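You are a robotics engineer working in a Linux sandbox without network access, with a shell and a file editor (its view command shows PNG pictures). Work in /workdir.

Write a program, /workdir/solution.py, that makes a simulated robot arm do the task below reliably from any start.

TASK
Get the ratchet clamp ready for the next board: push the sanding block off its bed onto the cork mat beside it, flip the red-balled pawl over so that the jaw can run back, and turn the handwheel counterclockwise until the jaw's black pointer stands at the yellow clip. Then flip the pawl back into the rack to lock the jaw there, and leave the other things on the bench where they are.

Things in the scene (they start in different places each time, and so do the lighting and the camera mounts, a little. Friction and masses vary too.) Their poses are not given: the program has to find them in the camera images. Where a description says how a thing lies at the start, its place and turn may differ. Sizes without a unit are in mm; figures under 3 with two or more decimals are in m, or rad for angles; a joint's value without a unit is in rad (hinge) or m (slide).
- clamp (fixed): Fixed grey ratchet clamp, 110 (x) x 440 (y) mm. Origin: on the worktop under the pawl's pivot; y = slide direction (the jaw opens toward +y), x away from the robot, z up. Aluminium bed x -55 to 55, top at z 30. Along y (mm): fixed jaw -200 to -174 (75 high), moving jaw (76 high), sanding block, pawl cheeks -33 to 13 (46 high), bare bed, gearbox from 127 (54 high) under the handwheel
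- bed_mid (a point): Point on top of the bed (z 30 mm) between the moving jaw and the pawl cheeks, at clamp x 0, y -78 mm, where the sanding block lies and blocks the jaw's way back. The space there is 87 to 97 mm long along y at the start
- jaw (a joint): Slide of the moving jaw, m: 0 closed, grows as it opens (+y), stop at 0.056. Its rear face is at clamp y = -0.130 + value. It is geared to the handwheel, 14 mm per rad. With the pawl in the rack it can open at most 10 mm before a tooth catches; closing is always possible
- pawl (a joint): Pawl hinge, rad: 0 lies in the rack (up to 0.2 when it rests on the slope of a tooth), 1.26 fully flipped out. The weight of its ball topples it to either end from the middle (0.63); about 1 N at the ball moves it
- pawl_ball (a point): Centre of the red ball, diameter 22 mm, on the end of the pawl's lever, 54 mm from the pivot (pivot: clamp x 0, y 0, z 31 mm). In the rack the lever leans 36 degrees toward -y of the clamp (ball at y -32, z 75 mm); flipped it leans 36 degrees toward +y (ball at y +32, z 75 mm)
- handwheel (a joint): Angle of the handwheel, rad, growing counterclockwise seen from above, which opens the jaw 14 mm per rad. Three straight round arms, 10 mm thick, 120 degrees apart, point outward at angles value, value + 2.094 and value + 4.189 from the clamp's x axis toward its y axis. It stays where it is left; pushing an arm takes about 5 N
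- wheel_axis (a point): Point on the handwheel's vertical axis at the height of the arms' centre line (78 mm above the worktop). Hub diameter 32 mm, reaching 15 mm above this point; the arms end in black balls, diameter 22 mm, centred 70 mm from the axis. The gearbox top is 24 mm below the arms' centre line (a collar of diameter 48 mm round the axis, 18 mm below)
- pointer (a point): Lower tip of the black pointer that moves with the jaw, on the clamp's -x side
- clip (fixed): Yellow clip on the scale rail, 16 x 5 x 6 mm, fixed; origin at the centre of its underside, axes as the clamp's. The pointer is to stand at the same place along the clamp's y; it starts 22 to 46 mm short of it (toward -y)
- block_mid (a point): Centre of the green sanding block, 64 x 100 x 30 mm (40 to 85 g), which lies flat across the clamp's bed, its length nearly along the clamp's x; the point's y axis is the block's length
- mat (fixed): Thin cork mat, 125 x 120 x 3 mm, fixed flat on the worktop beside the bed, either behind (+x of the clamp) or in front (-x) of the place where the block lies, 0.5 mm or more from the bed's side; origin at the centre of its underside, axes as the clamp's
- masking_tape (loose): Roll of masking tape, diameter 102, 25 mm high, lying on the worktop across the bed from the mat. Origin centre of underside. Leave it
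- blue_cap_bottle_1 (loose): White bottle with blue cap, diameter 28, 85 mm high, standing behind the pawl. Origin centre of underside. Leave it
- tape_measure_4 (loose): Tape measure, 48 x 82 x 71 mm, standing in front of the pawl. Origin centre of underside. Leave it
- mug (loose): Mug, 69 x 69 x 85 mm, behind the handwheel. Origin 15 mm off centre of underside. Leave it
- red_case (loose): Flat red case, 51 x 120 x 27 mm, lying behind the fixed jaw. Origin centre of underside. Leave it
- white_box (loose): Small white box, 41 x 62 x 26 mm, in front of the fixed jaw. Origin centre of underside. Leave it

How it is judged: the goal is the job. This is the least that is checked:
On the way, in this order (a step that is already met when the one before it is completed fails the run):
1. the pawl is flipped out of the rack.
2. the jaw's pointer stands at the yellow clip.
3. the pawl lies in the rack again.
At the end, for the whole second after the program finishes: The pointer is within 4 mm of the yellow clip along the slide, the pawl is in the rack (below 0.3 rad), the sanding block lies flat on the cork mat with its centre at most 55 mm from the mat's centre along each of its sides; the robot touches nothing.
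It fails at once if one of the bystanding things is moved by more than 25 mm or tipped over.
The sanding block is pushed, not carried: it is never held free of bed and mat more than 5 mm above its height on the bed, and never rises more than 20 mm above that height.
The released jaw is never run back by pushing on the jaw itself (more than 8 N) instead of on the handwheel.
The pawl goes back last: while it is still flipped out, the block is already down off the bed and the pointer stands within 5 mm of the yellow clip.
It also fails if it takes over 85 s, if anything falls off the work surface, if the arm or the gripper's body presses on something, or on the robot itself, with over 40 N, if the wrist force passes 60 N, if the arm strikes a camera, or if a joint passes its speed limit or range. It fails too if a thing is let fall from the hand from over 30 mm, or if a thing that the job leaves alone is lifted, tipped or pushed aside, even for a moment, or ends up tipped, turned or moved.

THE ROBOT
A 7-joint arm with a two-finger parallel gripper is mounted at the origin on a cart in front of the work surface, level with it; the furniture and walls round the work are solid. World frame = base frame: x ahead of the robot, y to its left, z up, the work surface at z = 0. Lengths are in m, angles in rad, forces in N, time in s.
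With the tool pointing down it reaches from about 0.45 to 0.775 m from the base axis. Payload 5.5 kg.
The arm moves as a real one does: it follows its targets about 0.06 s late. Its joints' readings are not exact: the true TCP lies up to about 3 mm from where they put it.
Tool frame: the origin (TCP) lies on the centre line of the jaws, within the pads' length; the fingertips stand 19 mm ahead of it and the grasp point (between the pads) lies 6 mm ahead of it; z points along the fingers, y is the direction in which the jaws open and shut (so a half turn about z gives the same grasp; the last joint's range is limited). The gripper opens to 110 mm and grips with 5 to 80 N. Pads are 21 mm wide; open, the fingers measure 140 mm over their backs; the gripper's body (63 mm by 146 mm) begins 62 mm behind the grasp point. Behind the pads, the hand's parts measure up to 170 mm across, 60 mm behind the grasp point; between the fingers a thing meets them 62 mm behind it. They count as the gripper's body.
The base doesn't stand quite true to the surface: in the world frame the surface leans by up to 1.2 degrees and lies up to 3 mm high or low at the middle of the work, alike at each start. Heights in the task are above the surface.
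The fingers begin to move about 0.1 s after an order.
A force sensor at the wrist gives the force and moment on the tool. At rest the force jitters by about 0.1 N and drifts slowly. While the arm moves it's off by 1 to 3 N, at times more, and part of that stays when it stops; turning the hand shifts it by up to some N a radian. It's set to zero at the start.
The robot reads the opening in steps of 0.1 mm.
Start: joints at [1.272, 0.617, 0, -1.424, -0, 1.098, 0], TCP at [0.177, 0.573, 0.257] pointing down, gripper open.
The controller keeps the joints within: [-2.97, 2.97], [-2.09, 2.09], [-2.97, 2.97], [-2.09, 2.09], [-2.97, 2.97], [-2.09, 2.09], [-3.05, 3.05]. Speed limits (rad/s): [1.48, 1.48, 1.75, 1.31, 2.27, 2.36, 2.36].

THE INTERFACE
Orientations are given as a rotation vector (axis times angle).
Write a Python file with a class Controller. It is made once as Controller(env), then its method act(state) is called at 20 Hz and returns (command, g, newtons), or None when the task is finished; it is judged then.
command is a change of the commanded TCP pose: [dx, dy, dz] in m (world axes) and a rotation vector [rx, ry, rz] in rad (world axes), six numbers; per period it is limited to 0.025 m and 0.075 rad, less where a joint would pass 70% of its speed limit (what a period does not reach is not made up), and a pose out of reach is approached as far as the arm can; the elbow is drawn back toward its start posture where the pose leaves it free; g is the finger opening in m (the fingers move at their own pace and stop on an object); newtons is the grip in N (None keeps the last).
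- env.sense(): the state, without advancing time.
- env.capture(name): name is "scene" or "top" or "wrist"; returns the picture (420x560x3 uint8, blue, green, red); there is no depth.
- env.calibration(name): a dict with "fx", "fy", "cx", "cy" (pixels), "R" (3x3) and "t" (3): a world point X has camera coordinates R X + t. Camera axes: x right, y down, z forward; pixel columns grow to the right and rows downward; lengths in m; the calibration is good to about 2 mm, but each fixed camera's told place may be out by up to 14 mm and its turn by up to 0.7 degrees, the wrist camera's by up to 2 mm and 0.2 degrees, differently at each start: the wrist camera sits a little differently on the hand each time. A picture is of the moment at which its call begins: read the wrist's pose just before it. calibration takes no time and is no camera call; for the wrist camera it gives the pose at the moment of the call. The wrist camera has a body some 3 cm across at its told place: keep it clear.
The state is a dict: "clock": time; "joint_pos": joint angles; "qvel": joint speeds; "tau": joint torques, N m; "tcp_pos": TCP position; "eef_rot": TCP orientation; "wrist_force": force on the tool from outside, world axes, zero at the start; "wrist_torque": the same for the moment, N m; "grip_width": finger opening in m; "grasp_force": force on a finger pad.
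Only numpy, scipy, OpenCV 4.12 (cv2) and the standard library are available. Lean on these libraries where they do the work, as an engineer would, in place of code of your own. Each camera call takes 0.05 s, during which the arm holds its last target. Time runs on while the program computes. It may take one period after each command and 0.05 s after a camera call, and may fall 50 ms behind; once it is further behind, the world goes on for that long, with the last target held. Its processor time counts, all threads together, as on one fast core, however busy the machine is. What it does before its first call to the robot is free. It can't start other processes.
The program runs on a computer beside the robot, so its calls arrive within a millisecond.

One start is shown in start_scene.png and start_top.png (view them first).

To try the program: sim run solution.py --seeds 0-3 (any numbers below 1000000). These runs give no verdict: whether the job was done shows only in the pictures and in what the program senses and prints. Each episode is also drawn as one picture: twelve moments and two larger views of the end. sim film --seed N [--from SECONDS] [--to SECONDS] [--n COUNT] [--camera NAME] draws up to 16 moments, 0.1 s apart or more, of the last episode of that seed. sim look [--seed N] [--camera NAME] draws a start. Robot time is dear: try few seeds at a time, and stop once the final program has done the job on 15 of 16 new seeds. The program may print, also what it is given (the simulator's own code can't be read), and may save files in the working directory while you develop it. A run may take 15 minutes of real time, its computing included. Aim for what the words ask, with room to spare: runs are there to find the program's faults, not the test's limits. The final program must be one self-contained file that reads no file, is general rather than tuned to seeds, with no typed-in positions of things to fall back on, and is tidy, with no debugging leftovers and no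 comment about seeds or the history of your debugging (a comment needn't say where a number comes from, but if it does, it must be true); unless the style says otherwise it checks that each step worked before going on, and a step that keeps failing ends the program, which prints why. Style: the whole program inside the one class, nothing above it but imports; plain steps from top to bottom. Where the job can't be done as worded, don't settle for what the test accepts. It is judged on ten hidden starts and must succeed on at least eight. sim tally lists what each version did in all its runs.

View /workdir/start_scene.png

View /workdir/start_top.png

```bash
cd /workdir; ls -la; sim --help; sim run --help; sim look --help; sim film --help; nproc; python3 -c "import cv2,scipy;print(cv2.__version__)"
```

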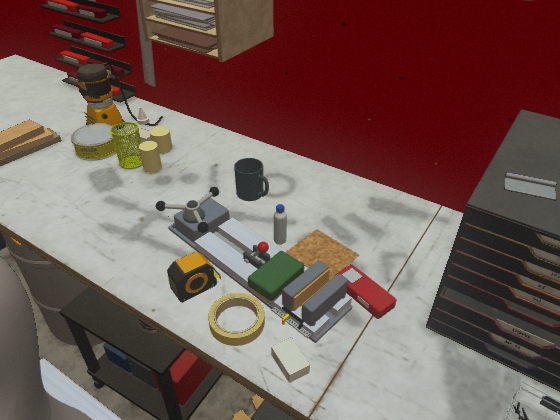

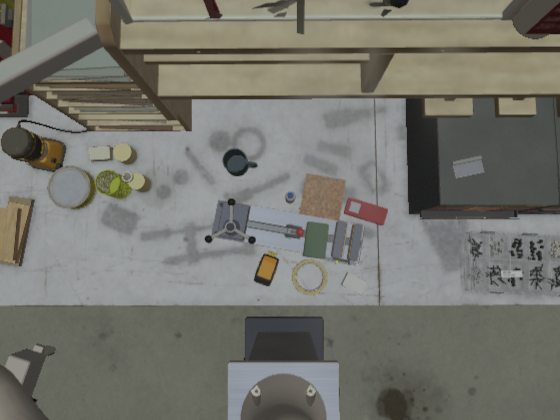

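```text
total 656
drwxr-xr-x  3 agent agent   4096 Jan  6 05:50 .
drwxr-xr-x 23 root  root    4096 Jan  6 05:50 ..
drwxr-xr-x  2 agent agent   4096 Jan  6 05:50 pics
-rw-r--r--  1 agent agent 383134 Jan  1  1970 start_scene.png
-rw-r--r--  1 agent agent 270619 Jan  1  1970 start_top.png
usage: sim [-h] {run,look,film,tally} ...

positional arguments:
  {run,look,film,tally}

options:
  -h, --help            show this help message and exit
usage: sim run [-h] [--seeds SEEDS] [--film] program

positional arguments:
  program

options:
  -h, --help     show this help message and exit
  --seeds SEEDS
  --film
usage: sim look [-h] [--seed SEED] [--camera CAMERA]

options:
  -h, --help       show this help message and exit
  --seed SEED
  --camera CAMERA
usage: sim film [-h] [--seed SEED] [--from START] [--to STOP] [--n N]
                [--camera CAMERA]

options:
  -h, --help       show this help message and exit
  --seed SEED
  --from START
  --to STOP
  --n N
  --camera CAMERA
4
4.12.0
```

```bash
cd /workdir; for s in 0 1 2 3 4 5; do sim look --seed $s --camera top; done; sim look --seed 0 --camera wrist; sim look --seed 1; ls pics; sim tally
```

```text
picture: /workdir/pics/look_1.png
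picture: /workdir/pics/look_2.png
picture: /workdir/pics/look_3.png
picture: /workdir/pics/look_4.png
picture: /workdir/pics/look_5.png
picture: /workdir/pics/look_6.png
picture: /workdir/pics/look_7.png
picture: /workdir/pics/look_8.png
look_1.png
look_2.png
look_3.png
look_4.png
look_5.png
look_6.png
look_7.png
look_8.png
no runs yet
```

```bash
cd /workdir; python3 -c "
import cv2,numpy as np
im=[cv2.imread(f'pics/look_{i}.png') for i in range(1,9)]
print([i.shape for i in im])
c=[cv2.resize(i[110:330,150:450],None,fx=2,fy=2,interpolation=cv2.INTER_CUBIC) for i in im[:6]]
cv2.imwrite('m.png',np.vstack([np.hstack(c[:3]),np.hstack(c[3:])]))
cv2.imwrite('m2.png',np.hstack(im[6:]))"
```

View /workdir/m.png

View /workdir/m2.png

```text
[(420, 560, 3), (420, 560, 3), (420, 560, 3), (420, 560, 3), (420, 560, 3), (420, 560, 3), (420, 560, 3), (420, 560, 3)]
```

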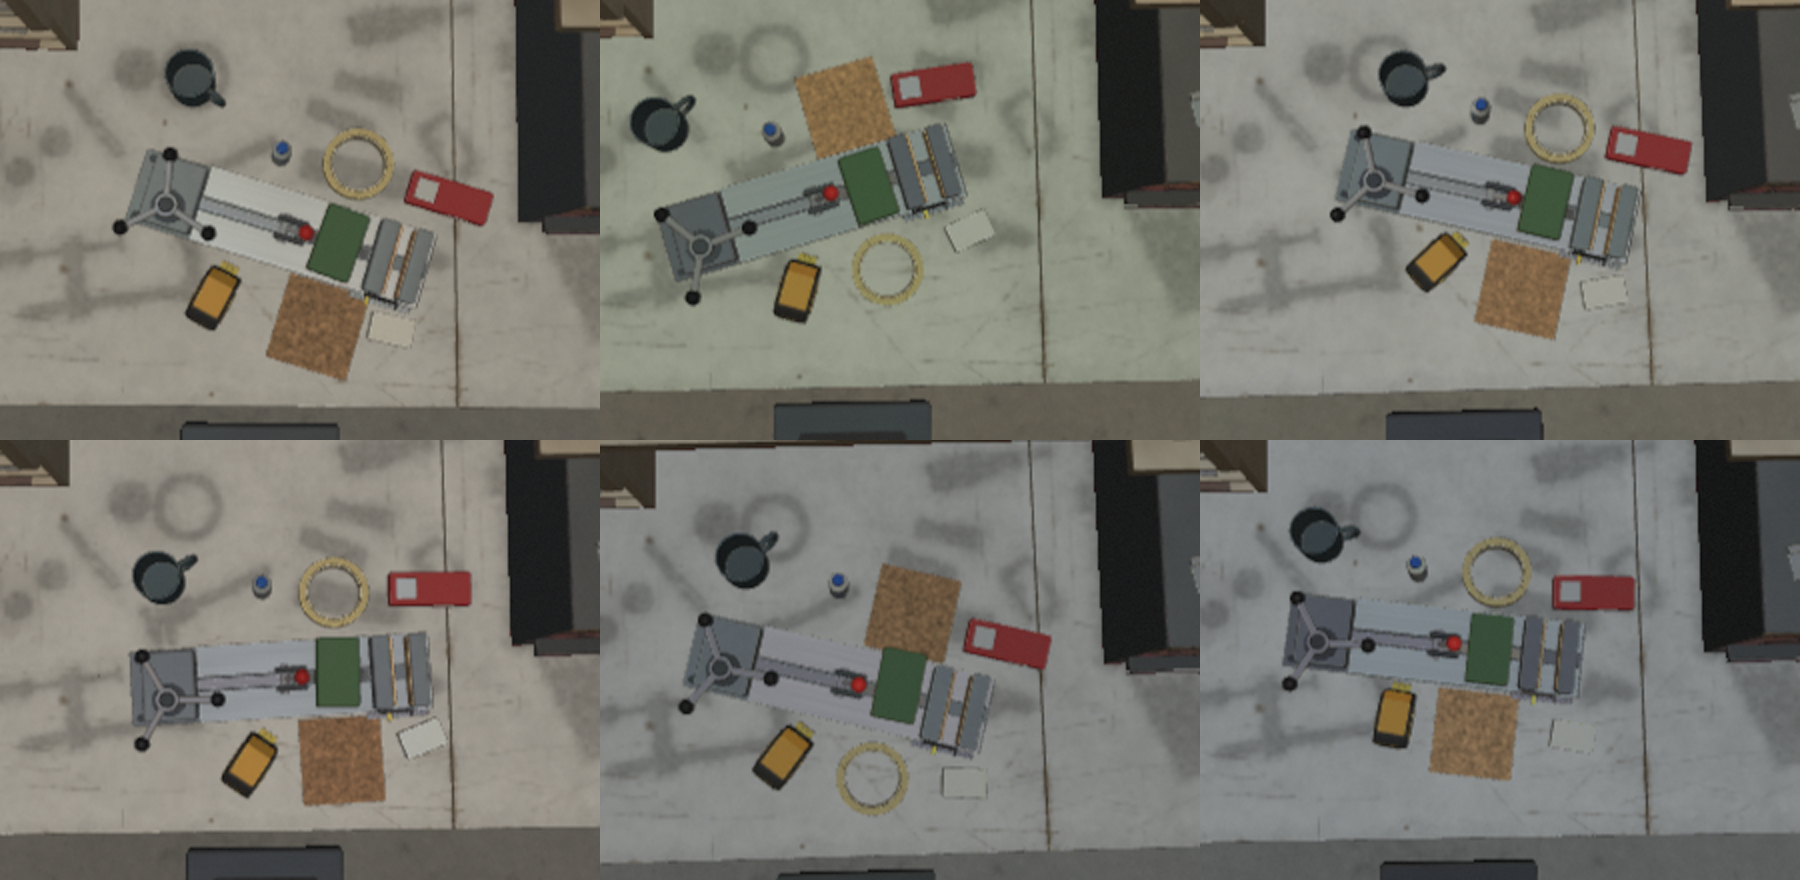

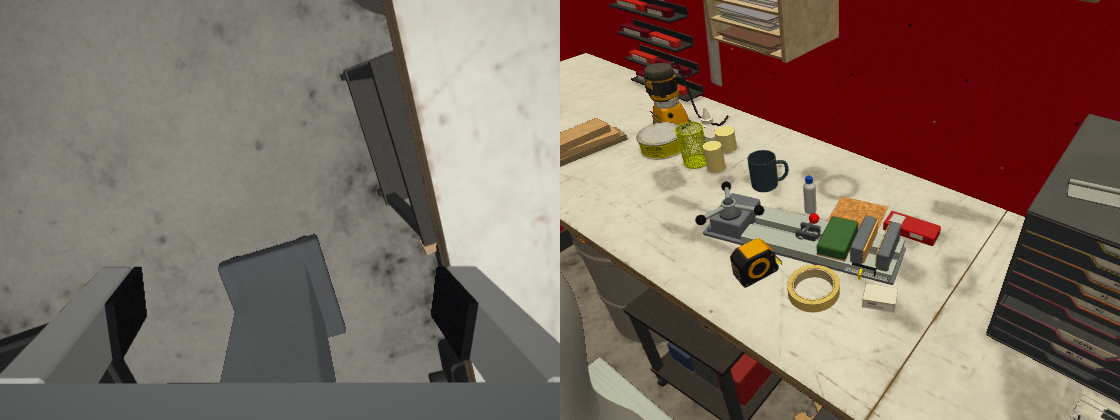

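```bash
cd /workdir; mkdir -p d; cat > p0.py <<'E'
import numpy as np, pickle
from scipy.spatial.transform import Rotation as Rot
class Controller:
    def __init__(s,env):
        np.set_printoptions(precision=4,suppress=True)
        st=env.sense(); print(st)
        Rt=Rot.from_rotvec(st['eef_rot']).as_matrix(); print(Rt)
        d={}
        for n in ['scene','top','wrist']:
            c=env.calibration(n); R=np.array(c['R']); t=np.array(c['t']); print(n,c,'pos',-R.T@t)
            d[n]=(c,env.capture(n))
        print('cam in tool',Rt.T@(-R.T@t-st['tcp_pos']),Rt.T@R.T)
        pickle.dump(d,open('d/p0.pkl','wb'))
    def act(s,st): return None
E
sim run p0.py --seeds 0
```

```text
seed 0: ran (1.45 s)
  peaks (forces smoothed over 0.04 s; joint_speed as a share of its limit): {'wrist_N': 0.03, 'joint_speed': 0.0}
  printed:
    {'clock': 0.0, 'joint_pos': array([ 1.272 ,  0.6173,  0.    , -1.4244, -0.    ,  1.0983,  0.    ]), 'qvel': array([-0.001 , -0.0004, -0.0011, -0.0004,  0.0006,  0.0007,  0.0001]), 'tau': array([  0.3908, -59.8991,  -0.2417,  24.8778,  -0.6206,  -0.0349,
             0.0223]), 'tcp_pos': array([0.1766, 0.5734, 0.2565]), 'eef_rot': array([-1.8652,  2.5263,  0.0015]), 'wrist_force': array([0., 0., 0.]), 'wrist_torque': array([-0.0028, -0.0018, -0.0042]), 'grasp_force': 0.0, 'grip_width': 0.11049999999999999}
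    [[-0.2944 -0.9557  0.0005]
     [-0.9557  0.2944  0.0016]
     [-0.0016  0.     -1.    ]]
    scene {'fx': 465.7503529620168, 'fy': 465.7503529620168, 'cx': 276.384754711351, 'cy': 211.50575034604867, 'R': array([[ 0.5671, -0.8233, -0.0223],
           [-0.5394, -0.3508, -0.7655],
           [ 0.6224,  0.4462, -0.643 ]]), 't': array([-0.3636,  0.3717,  0.6659])} pos [-0.0078 -0.4661  0.7046]
    top {'fx': 475.0816272957319, 'fy': 475.0816272957319, 'cx': 280.3138171916349, 'cy': 200.9535417052769, 'R': array([[-0.0031, -0.9999,  0.01  ],
           [-0.9941,  0.002 , -0.1085],
           [ 0.1085, -0.0102, -0.994 ]]), 't': array([0.0044, 0.6352, 1.3241])} pos [0.4878 0.0167 1.3851]
    wrist {'fx': 401.4585901945425, 'fy': 401.4585901945425, 'cx': 278.4337163285784, 'cy': 206.15287891421266, 'R': array([[ 0.9557, -0.2945, -0.0003],
           [-0.2819, -0.9151,  0.2882],
           [-0.0851, -0.2753, -0.9576]]), 't': array([0.0036, 0.5373, 0.553 ])} pos [0.1951 0.645  0.3747]
    cam in tool [-0.0741  0.0034 -0.118 ] [[ 0.0001  0.9571  0.2898]
     [-1.     -0.      0.0003]
     [ 0.0003 -0.2898  0.9571]]
1 run
```

```bash
cd /workdir; cat > p1.py <<'E'
import numpy as np, pickle, cv2, time
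from scipy.spatial.transform import Rotation as Rot
class Controller:
    def __init__(s,env):
        np.set_printoptions(precision=4,suppress=True)
        s.env=env; s.st=env.sense(); s.p=s.st['tcp_pos'].copy(); s.r=Rot.from_rotvec(s.st['eef_rot']); s.g=0.11; s.log=[]
        s.gen=s.run()
    def act(s,st):
        s.st=st; return next(s.gen,None)
    def snap(s,n):
        c=s.env.calibration(n); st=s.env.sense(); im=s.env.capture(n); s.log.append((n,c,im,st)); return c,im
    def move(s,p,yaw,v=0.25):
        r=Rot.from_euler('z',yaw)*Rot.from_rotvec([0,np.pi,0])
        dp=np.array(p)-s.p; dr=(r*s.r.inv()).as_rotvec()
        n=int(max(np.linalg.norm(dp)/v,np.linalg.norm(dr)/0.7,0.3)*1.5/0.05)+1
        u=np.linspace(0,1,n+1); u=np.diff(u*u*(3-2*u))
        for k in u: yield np.r_[dp*k,dr*k],s.g,20
        s.p=np.array(p); s.r=r
        for i in range(6): yield np.zeros(6),s.g,20
        print('%.2f'%s.st['clock'],s.p,s.st['tcp_pos']-s.p,(Rot.from_rotvec(s.st['eef_rot'])*r.inv()).as_rotvec(),s.st['joint_pos'],s.st['wrist_force'])
    def back(s,c,uv,z):
        R=c['R'];o=-R.T@c['t'];d=R.T@np.array([(uv[0]-c['cx'])/c['fx'],(uv[1]-c['cy'])/c['fy'],1]);return o+d*(z-o[2])/d[2]
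    def run(s):
        s.snap('scene'); c,im=s.snap('top')
        h=cv2.cvtColor(im,cv2.COLOR_BGR2HSV)
        m=cv2.inRange(h,(45,70,30),(80,255,255))
        n,l,stt,cen=cv2.connectedComponentsWithStats(m); i=1+np.argmax(stt[1:,4])
        b=s.back(c,cen[i],0.06); P=np.array([s.back(c,q[::-1],0.06)[:2] for q in np.argwhere(l==i)])
        w,v=np.linalg.eigh(np.cov(P.T)); yaw=np.arctan(v[1,1]/v[0,1]); print(b,yaw)
        Rz=Rot.from_euler('z',yaw).as_matrix(); o=b+Rz@[0,0.078,-0.06]
        W=lambda x,y,z:o+Rz@[x,y,z]
        yield from s.move([0.5,0.3,0.28],0.5)
        for q in [(-0.02,0.02,0.30),(-0.02,0.18,0.18),(-0.02,0.0,0.18),(-0.02,-0.09,0.2),(-0.09,-0.12,0.13)]:
            yield from s.move(W(*q),yaw); s.snap('wrist')
        s.g=0
        yield from s.move(W(-0.1,-0.05,0.13),yaw); s.snap('wrist'); s.snap('scene')
        yield from s.move(W(-0.0,-0.12,0.15),yaw); s.snap('wrist')
        pickle.dump(s.log,open('d/p1_%d.pkl'%(b[0]*1e4),'wb'))
E
sim run p1.py --seeds 0-1; ls d
```

```text
seed 0: ran (13.4 s)
  peaks (forces smoothed over 0.04 s; joint_speed as a share of its limit): {'wrist_N': 3.25, 'joint_speed': 0.45}
  printed:
    [ 0.5478 -0.1034  0.06  ] -0.3527415226001631
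    2.95 [0.5  0.3  0.28] [ 0. -0. -0.] [-0.  0.  0.] [ 0.6465  0.5613 -0.156  -1.4585  0.0916  1.1289 -0.0252] [ 0.3807 -0.1928 -0.2482]
    5.15 [ 0.5629 -0.0045  0.3   ] [-0.  0. -0.] [0.     0.0001 0.0001] [ 0.1651  0.5032 -0.2454 -1.5044  0.1287  1.1499  0.249 ] [ 0.4268 -0.7376 -0.1702]
    6.70 [0.6182 0.1456 0.18  ] [ 0. -0. -0.] [-0.  0.  0.] [ 0.2969  0.7863 -0.1068 -1.3485  0.0891  1.0115  0.5266] [ 0.5373 -0.8235  0.0808]
    8.15 [ 0.556  -0.0233  0.18  ] [-0. -0. -0.] [-0.      0.0001  0.    ] [ 0.0121  0.6326 -0.0754 -1.6292  0.0577  0.8821  0.2674] [ 0.7106 -0.5744  0.1391]
    9.10 [ 0.5249 -0.1078  0.2   ] [ 0. -0. -0.] [-0.  0. -0.] [-0.1531  0.5639 -0.0667 -1.6852  0.0457  0.8941  0.1146] [ 0.5149 -0.5936  0.0194]
    10.10 [ 0.4488 -0.1117  0.13  ] [-0. -0. -0.] [-0.      0.0001 -0.    ] [-0.2048  0.5624 -0.0486 -1.94    0.0434  0.6402  0.072 ] [ 0.549  -1.0344  0.2199]
    10.90 [ 0.4636 -0.0426  0.13  ] [ 0.  0. -0.] [0.     0.     0.0001] [-0.0593  0.5669 -0.0401 -1.931   0.0359  0.6444  0.2308] [ 0.7334 -0.8225  0.2019]
    12.05 [ 0.5333 -0.1428  0.15  ] [ 0. -0. -0.] [-0.      0.0001  0.0001] [-0.2377  0.6712 -0.0332 -1.6561  0.0283  0.8149  0.0695] [ 0.5012 -0.7657 -0.1426]
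seed 1: ran (12.9 s)
  peaks (forces smoothed over 0.04 s; joint_speed as a share of its limit): {'wrist_N': 3.25, 'joint_speed': 0.59}
  printed:
    [ 0.5848 -0.0138  0.06  ] 0.30564797161746127
    2.95 [0.5  0.3  0.28] [-0.  0.  0.] [-0. -0.  0.] [ 0.6466  0.5613 -0.156  -1.4585  0.0916  1.1289 -0.0251] [-0.2741  0.1028 -0.2067]
    4.65 [0.5362 0.0737 0.3   ] [ 0. -0.  0.] [ 0. -0. -0.] [ 0.2587  0.4507 -0.1656 -1.5756  0.0798  1.122  -0.231 ] [-0.5346 -0.1963 -0.0599]
    6.20 [0.4881 0.2263 0.18  ] [ 0.  0. -0.] [ 0. -0.  0.] [ 0.4776  0.5984 -0.0589 -1.6896  0.044   0.8549  0.0943] [-0.5292  0.1784  0.1761]
    7.65 [0.5423 0.0546 0.18  ] [-0.  0. -0.] [ 0. -0. -0.] [ 0.1388  0.6109 -0.0525 -1.6669  0.0396  0.8648 -0.2356] [-0.4553 -0.0659  0.0499]
    8.60 [ 0.5693 -0.0312  0.2   ] [0. 0. 0.] [ 0. -0. -0.] [-0.0216  0.6284 -0.0472 -1.5719  0.0343  0.9421 -0.3857] [-0.5575  0.1379 -0.0898]
    9.60 [ 0.5116 -0.0809  0.13  ] [0. 0. 0.] [ 0. -0. -0.] [-0.1307  0.6487 -0.0344 -1.7713  0.0315  0.7221 -0.4875] [-0.2291  0.02    0.1223]
    10.40 [ 0.481  -0.0171  0.13  ] [0. 0. 0.] [ 0. -0. -0.] [-0.0141  0.5909 -0.0273 -1.8841  0.0246  0.6669 -0.3617] [-0.1688  0.1728  0.0056]
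    11.55 [ 0.5974 -0.0538  0.15  ] [-0. -0. -0.] [-0.  0. -0.] [-0.0761  0.7567 -0.0206 -1.4922  0.0182  0.8929 -0.4081] [-0.2447  0.0227  0.0935]
seed 0 drawn, picture: /workdir/pics/film_3_0.png
seed 1 drawn, picture: /workdir/pics/film_3_1.png
2 run
p0.pkl
p1_5478.pkl
p1_5847.pkl
```

```bash
cd /workdir; cat > mont.py <<'E'
import pickle,sys,cv2,numpy as np
L=pickle.load(open(sys.argv[1],'rb'))
im=[l[2] for l in L]
while len(im)%3: im.append(im[0]*0)
cv2.imwrite(sys.argv[2],np.vstack([np.hstack(im[i:i+3]) for i in range(0,len(im),3)]))
E
python3 -c "
import pickle
for n in ['5478','5847']:
    L=pickle.load(open(f'd/p1_{n}.pkl','rb')); pickle.dump(L[2:],open(f'd/t{n}.pkl','wb'))"
python3 mont.py d/t5478.pkl m.png; python3 mont.py d/t5847.pkl m2.png
```

View /workdir/m.png

View /workdir/m2.png

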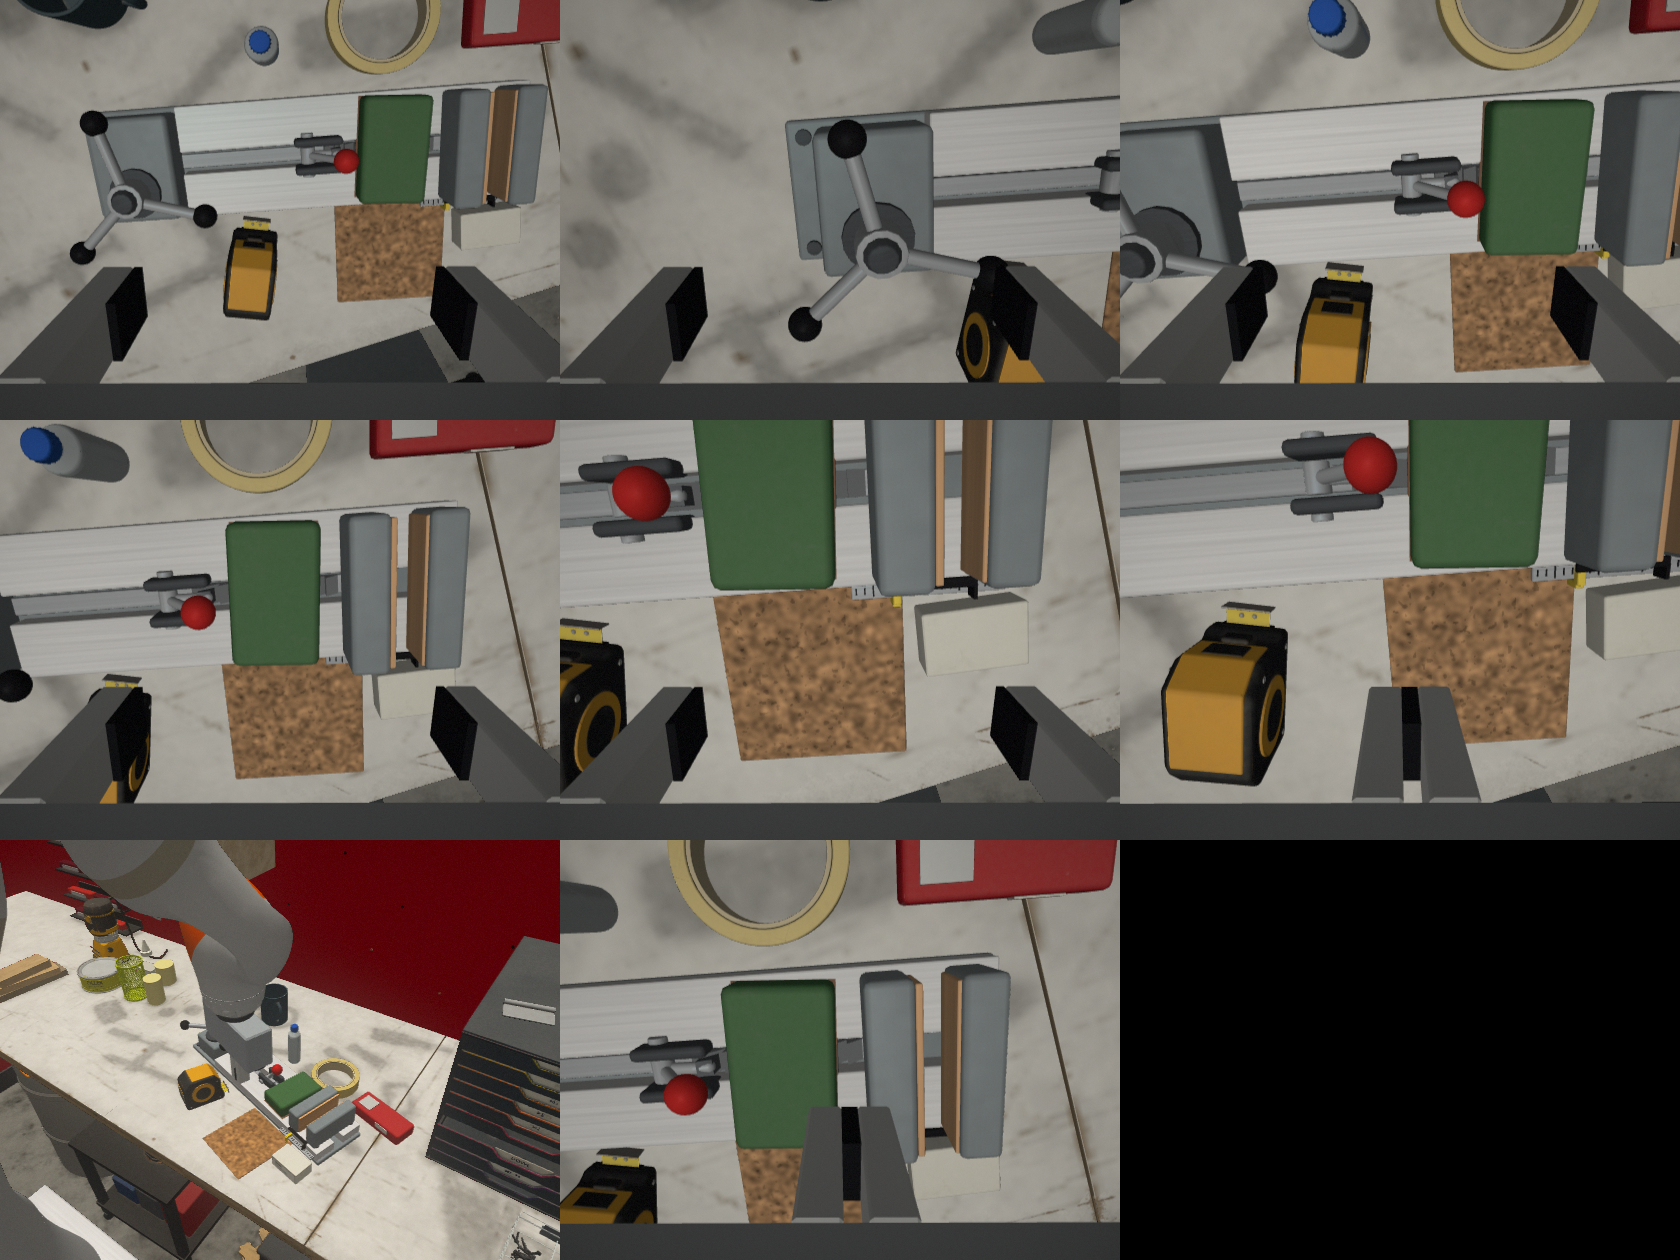

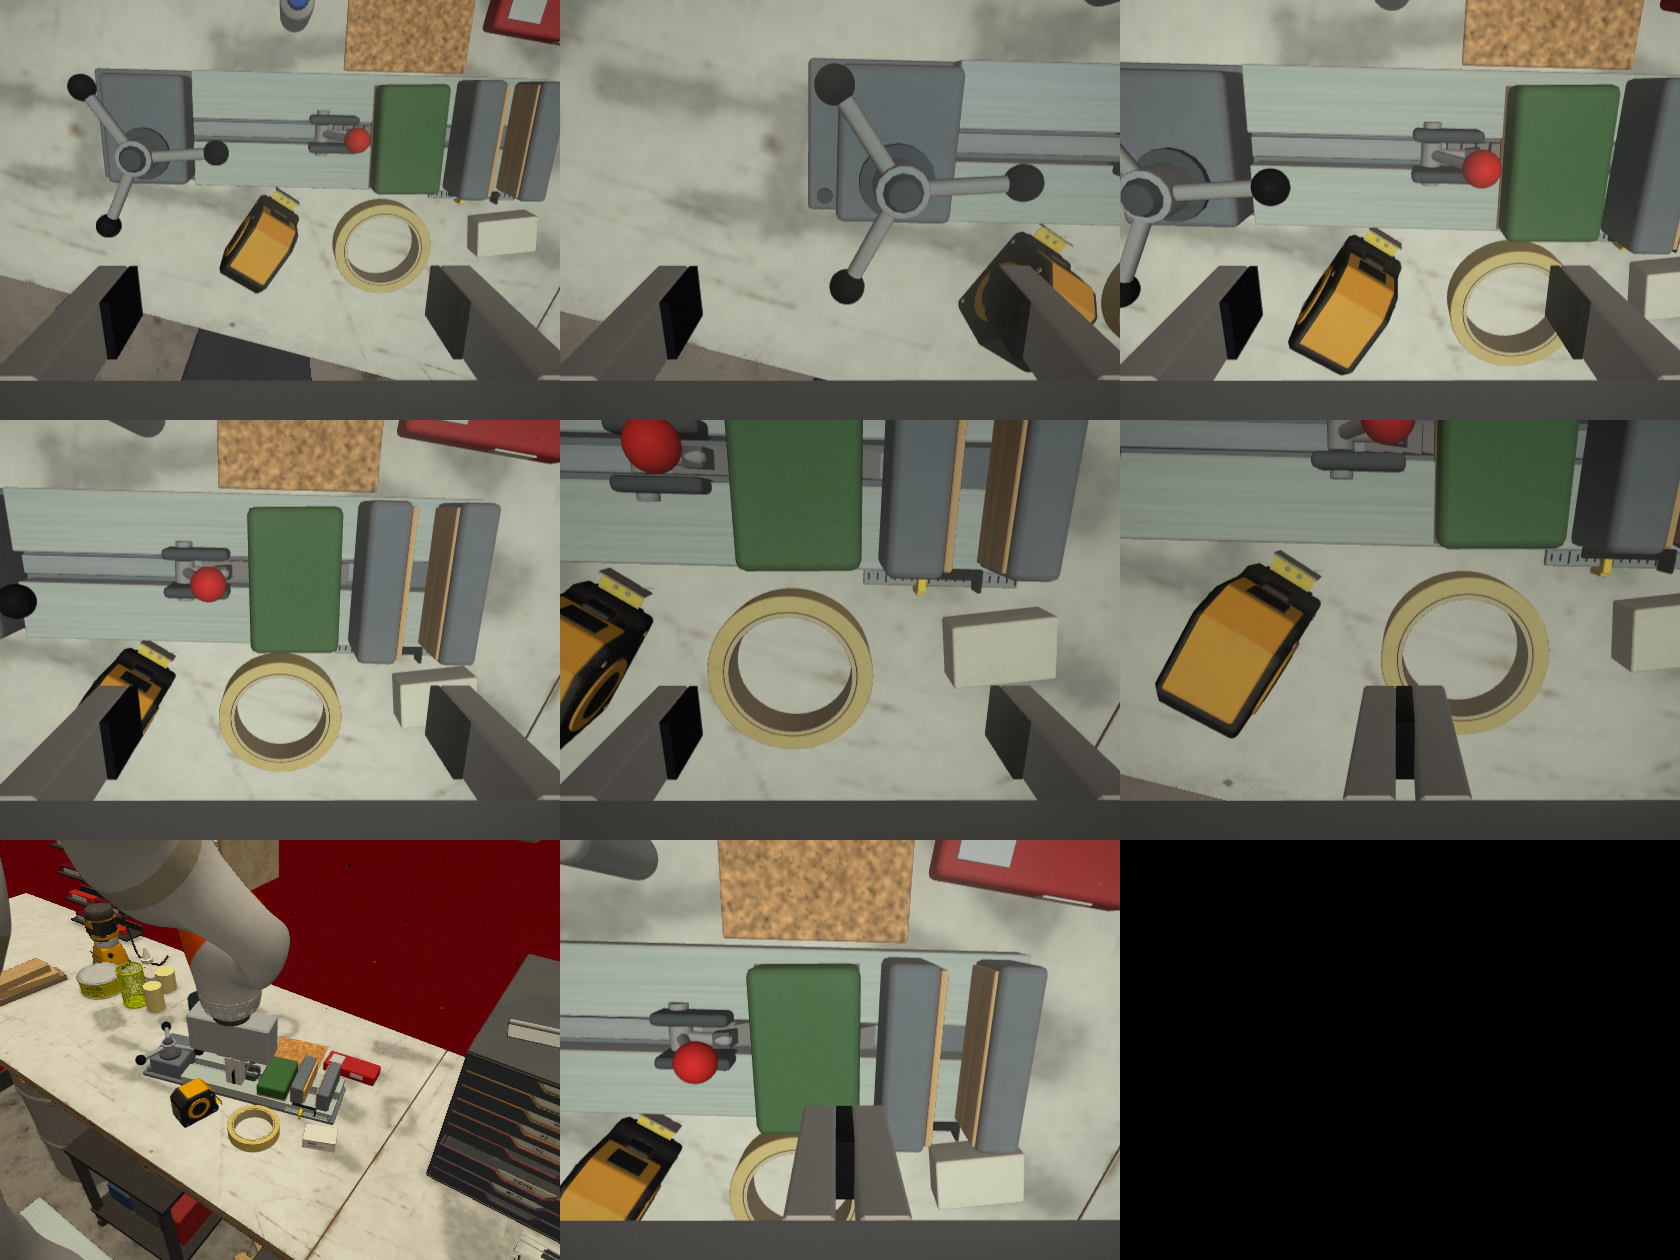

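```bash
cd /workdir; python3 -c "
import pickle,cv2,numpy as np
o=[]
for n in ['5478','5847']:
    L=pickle.load(open(f'd/p1_{n}.pkl','rb'))
    z=lambda im,x,y,w,h:cv2.resize(im[y:y+h,x:x+w],(600,450),interpolation=cv2.INTER_CUBIC)
    o.append(np.hstack([z(L[6][2],280,100,180,135),z(L[7][2],400,90,160,120),z(L[8][2],250,230,140,105)]))
cv2.imwrite('m.png',np.clip(np.vstack(o)*1.4,0,255).astype('uint8'))"
```

View /workdir/m.png

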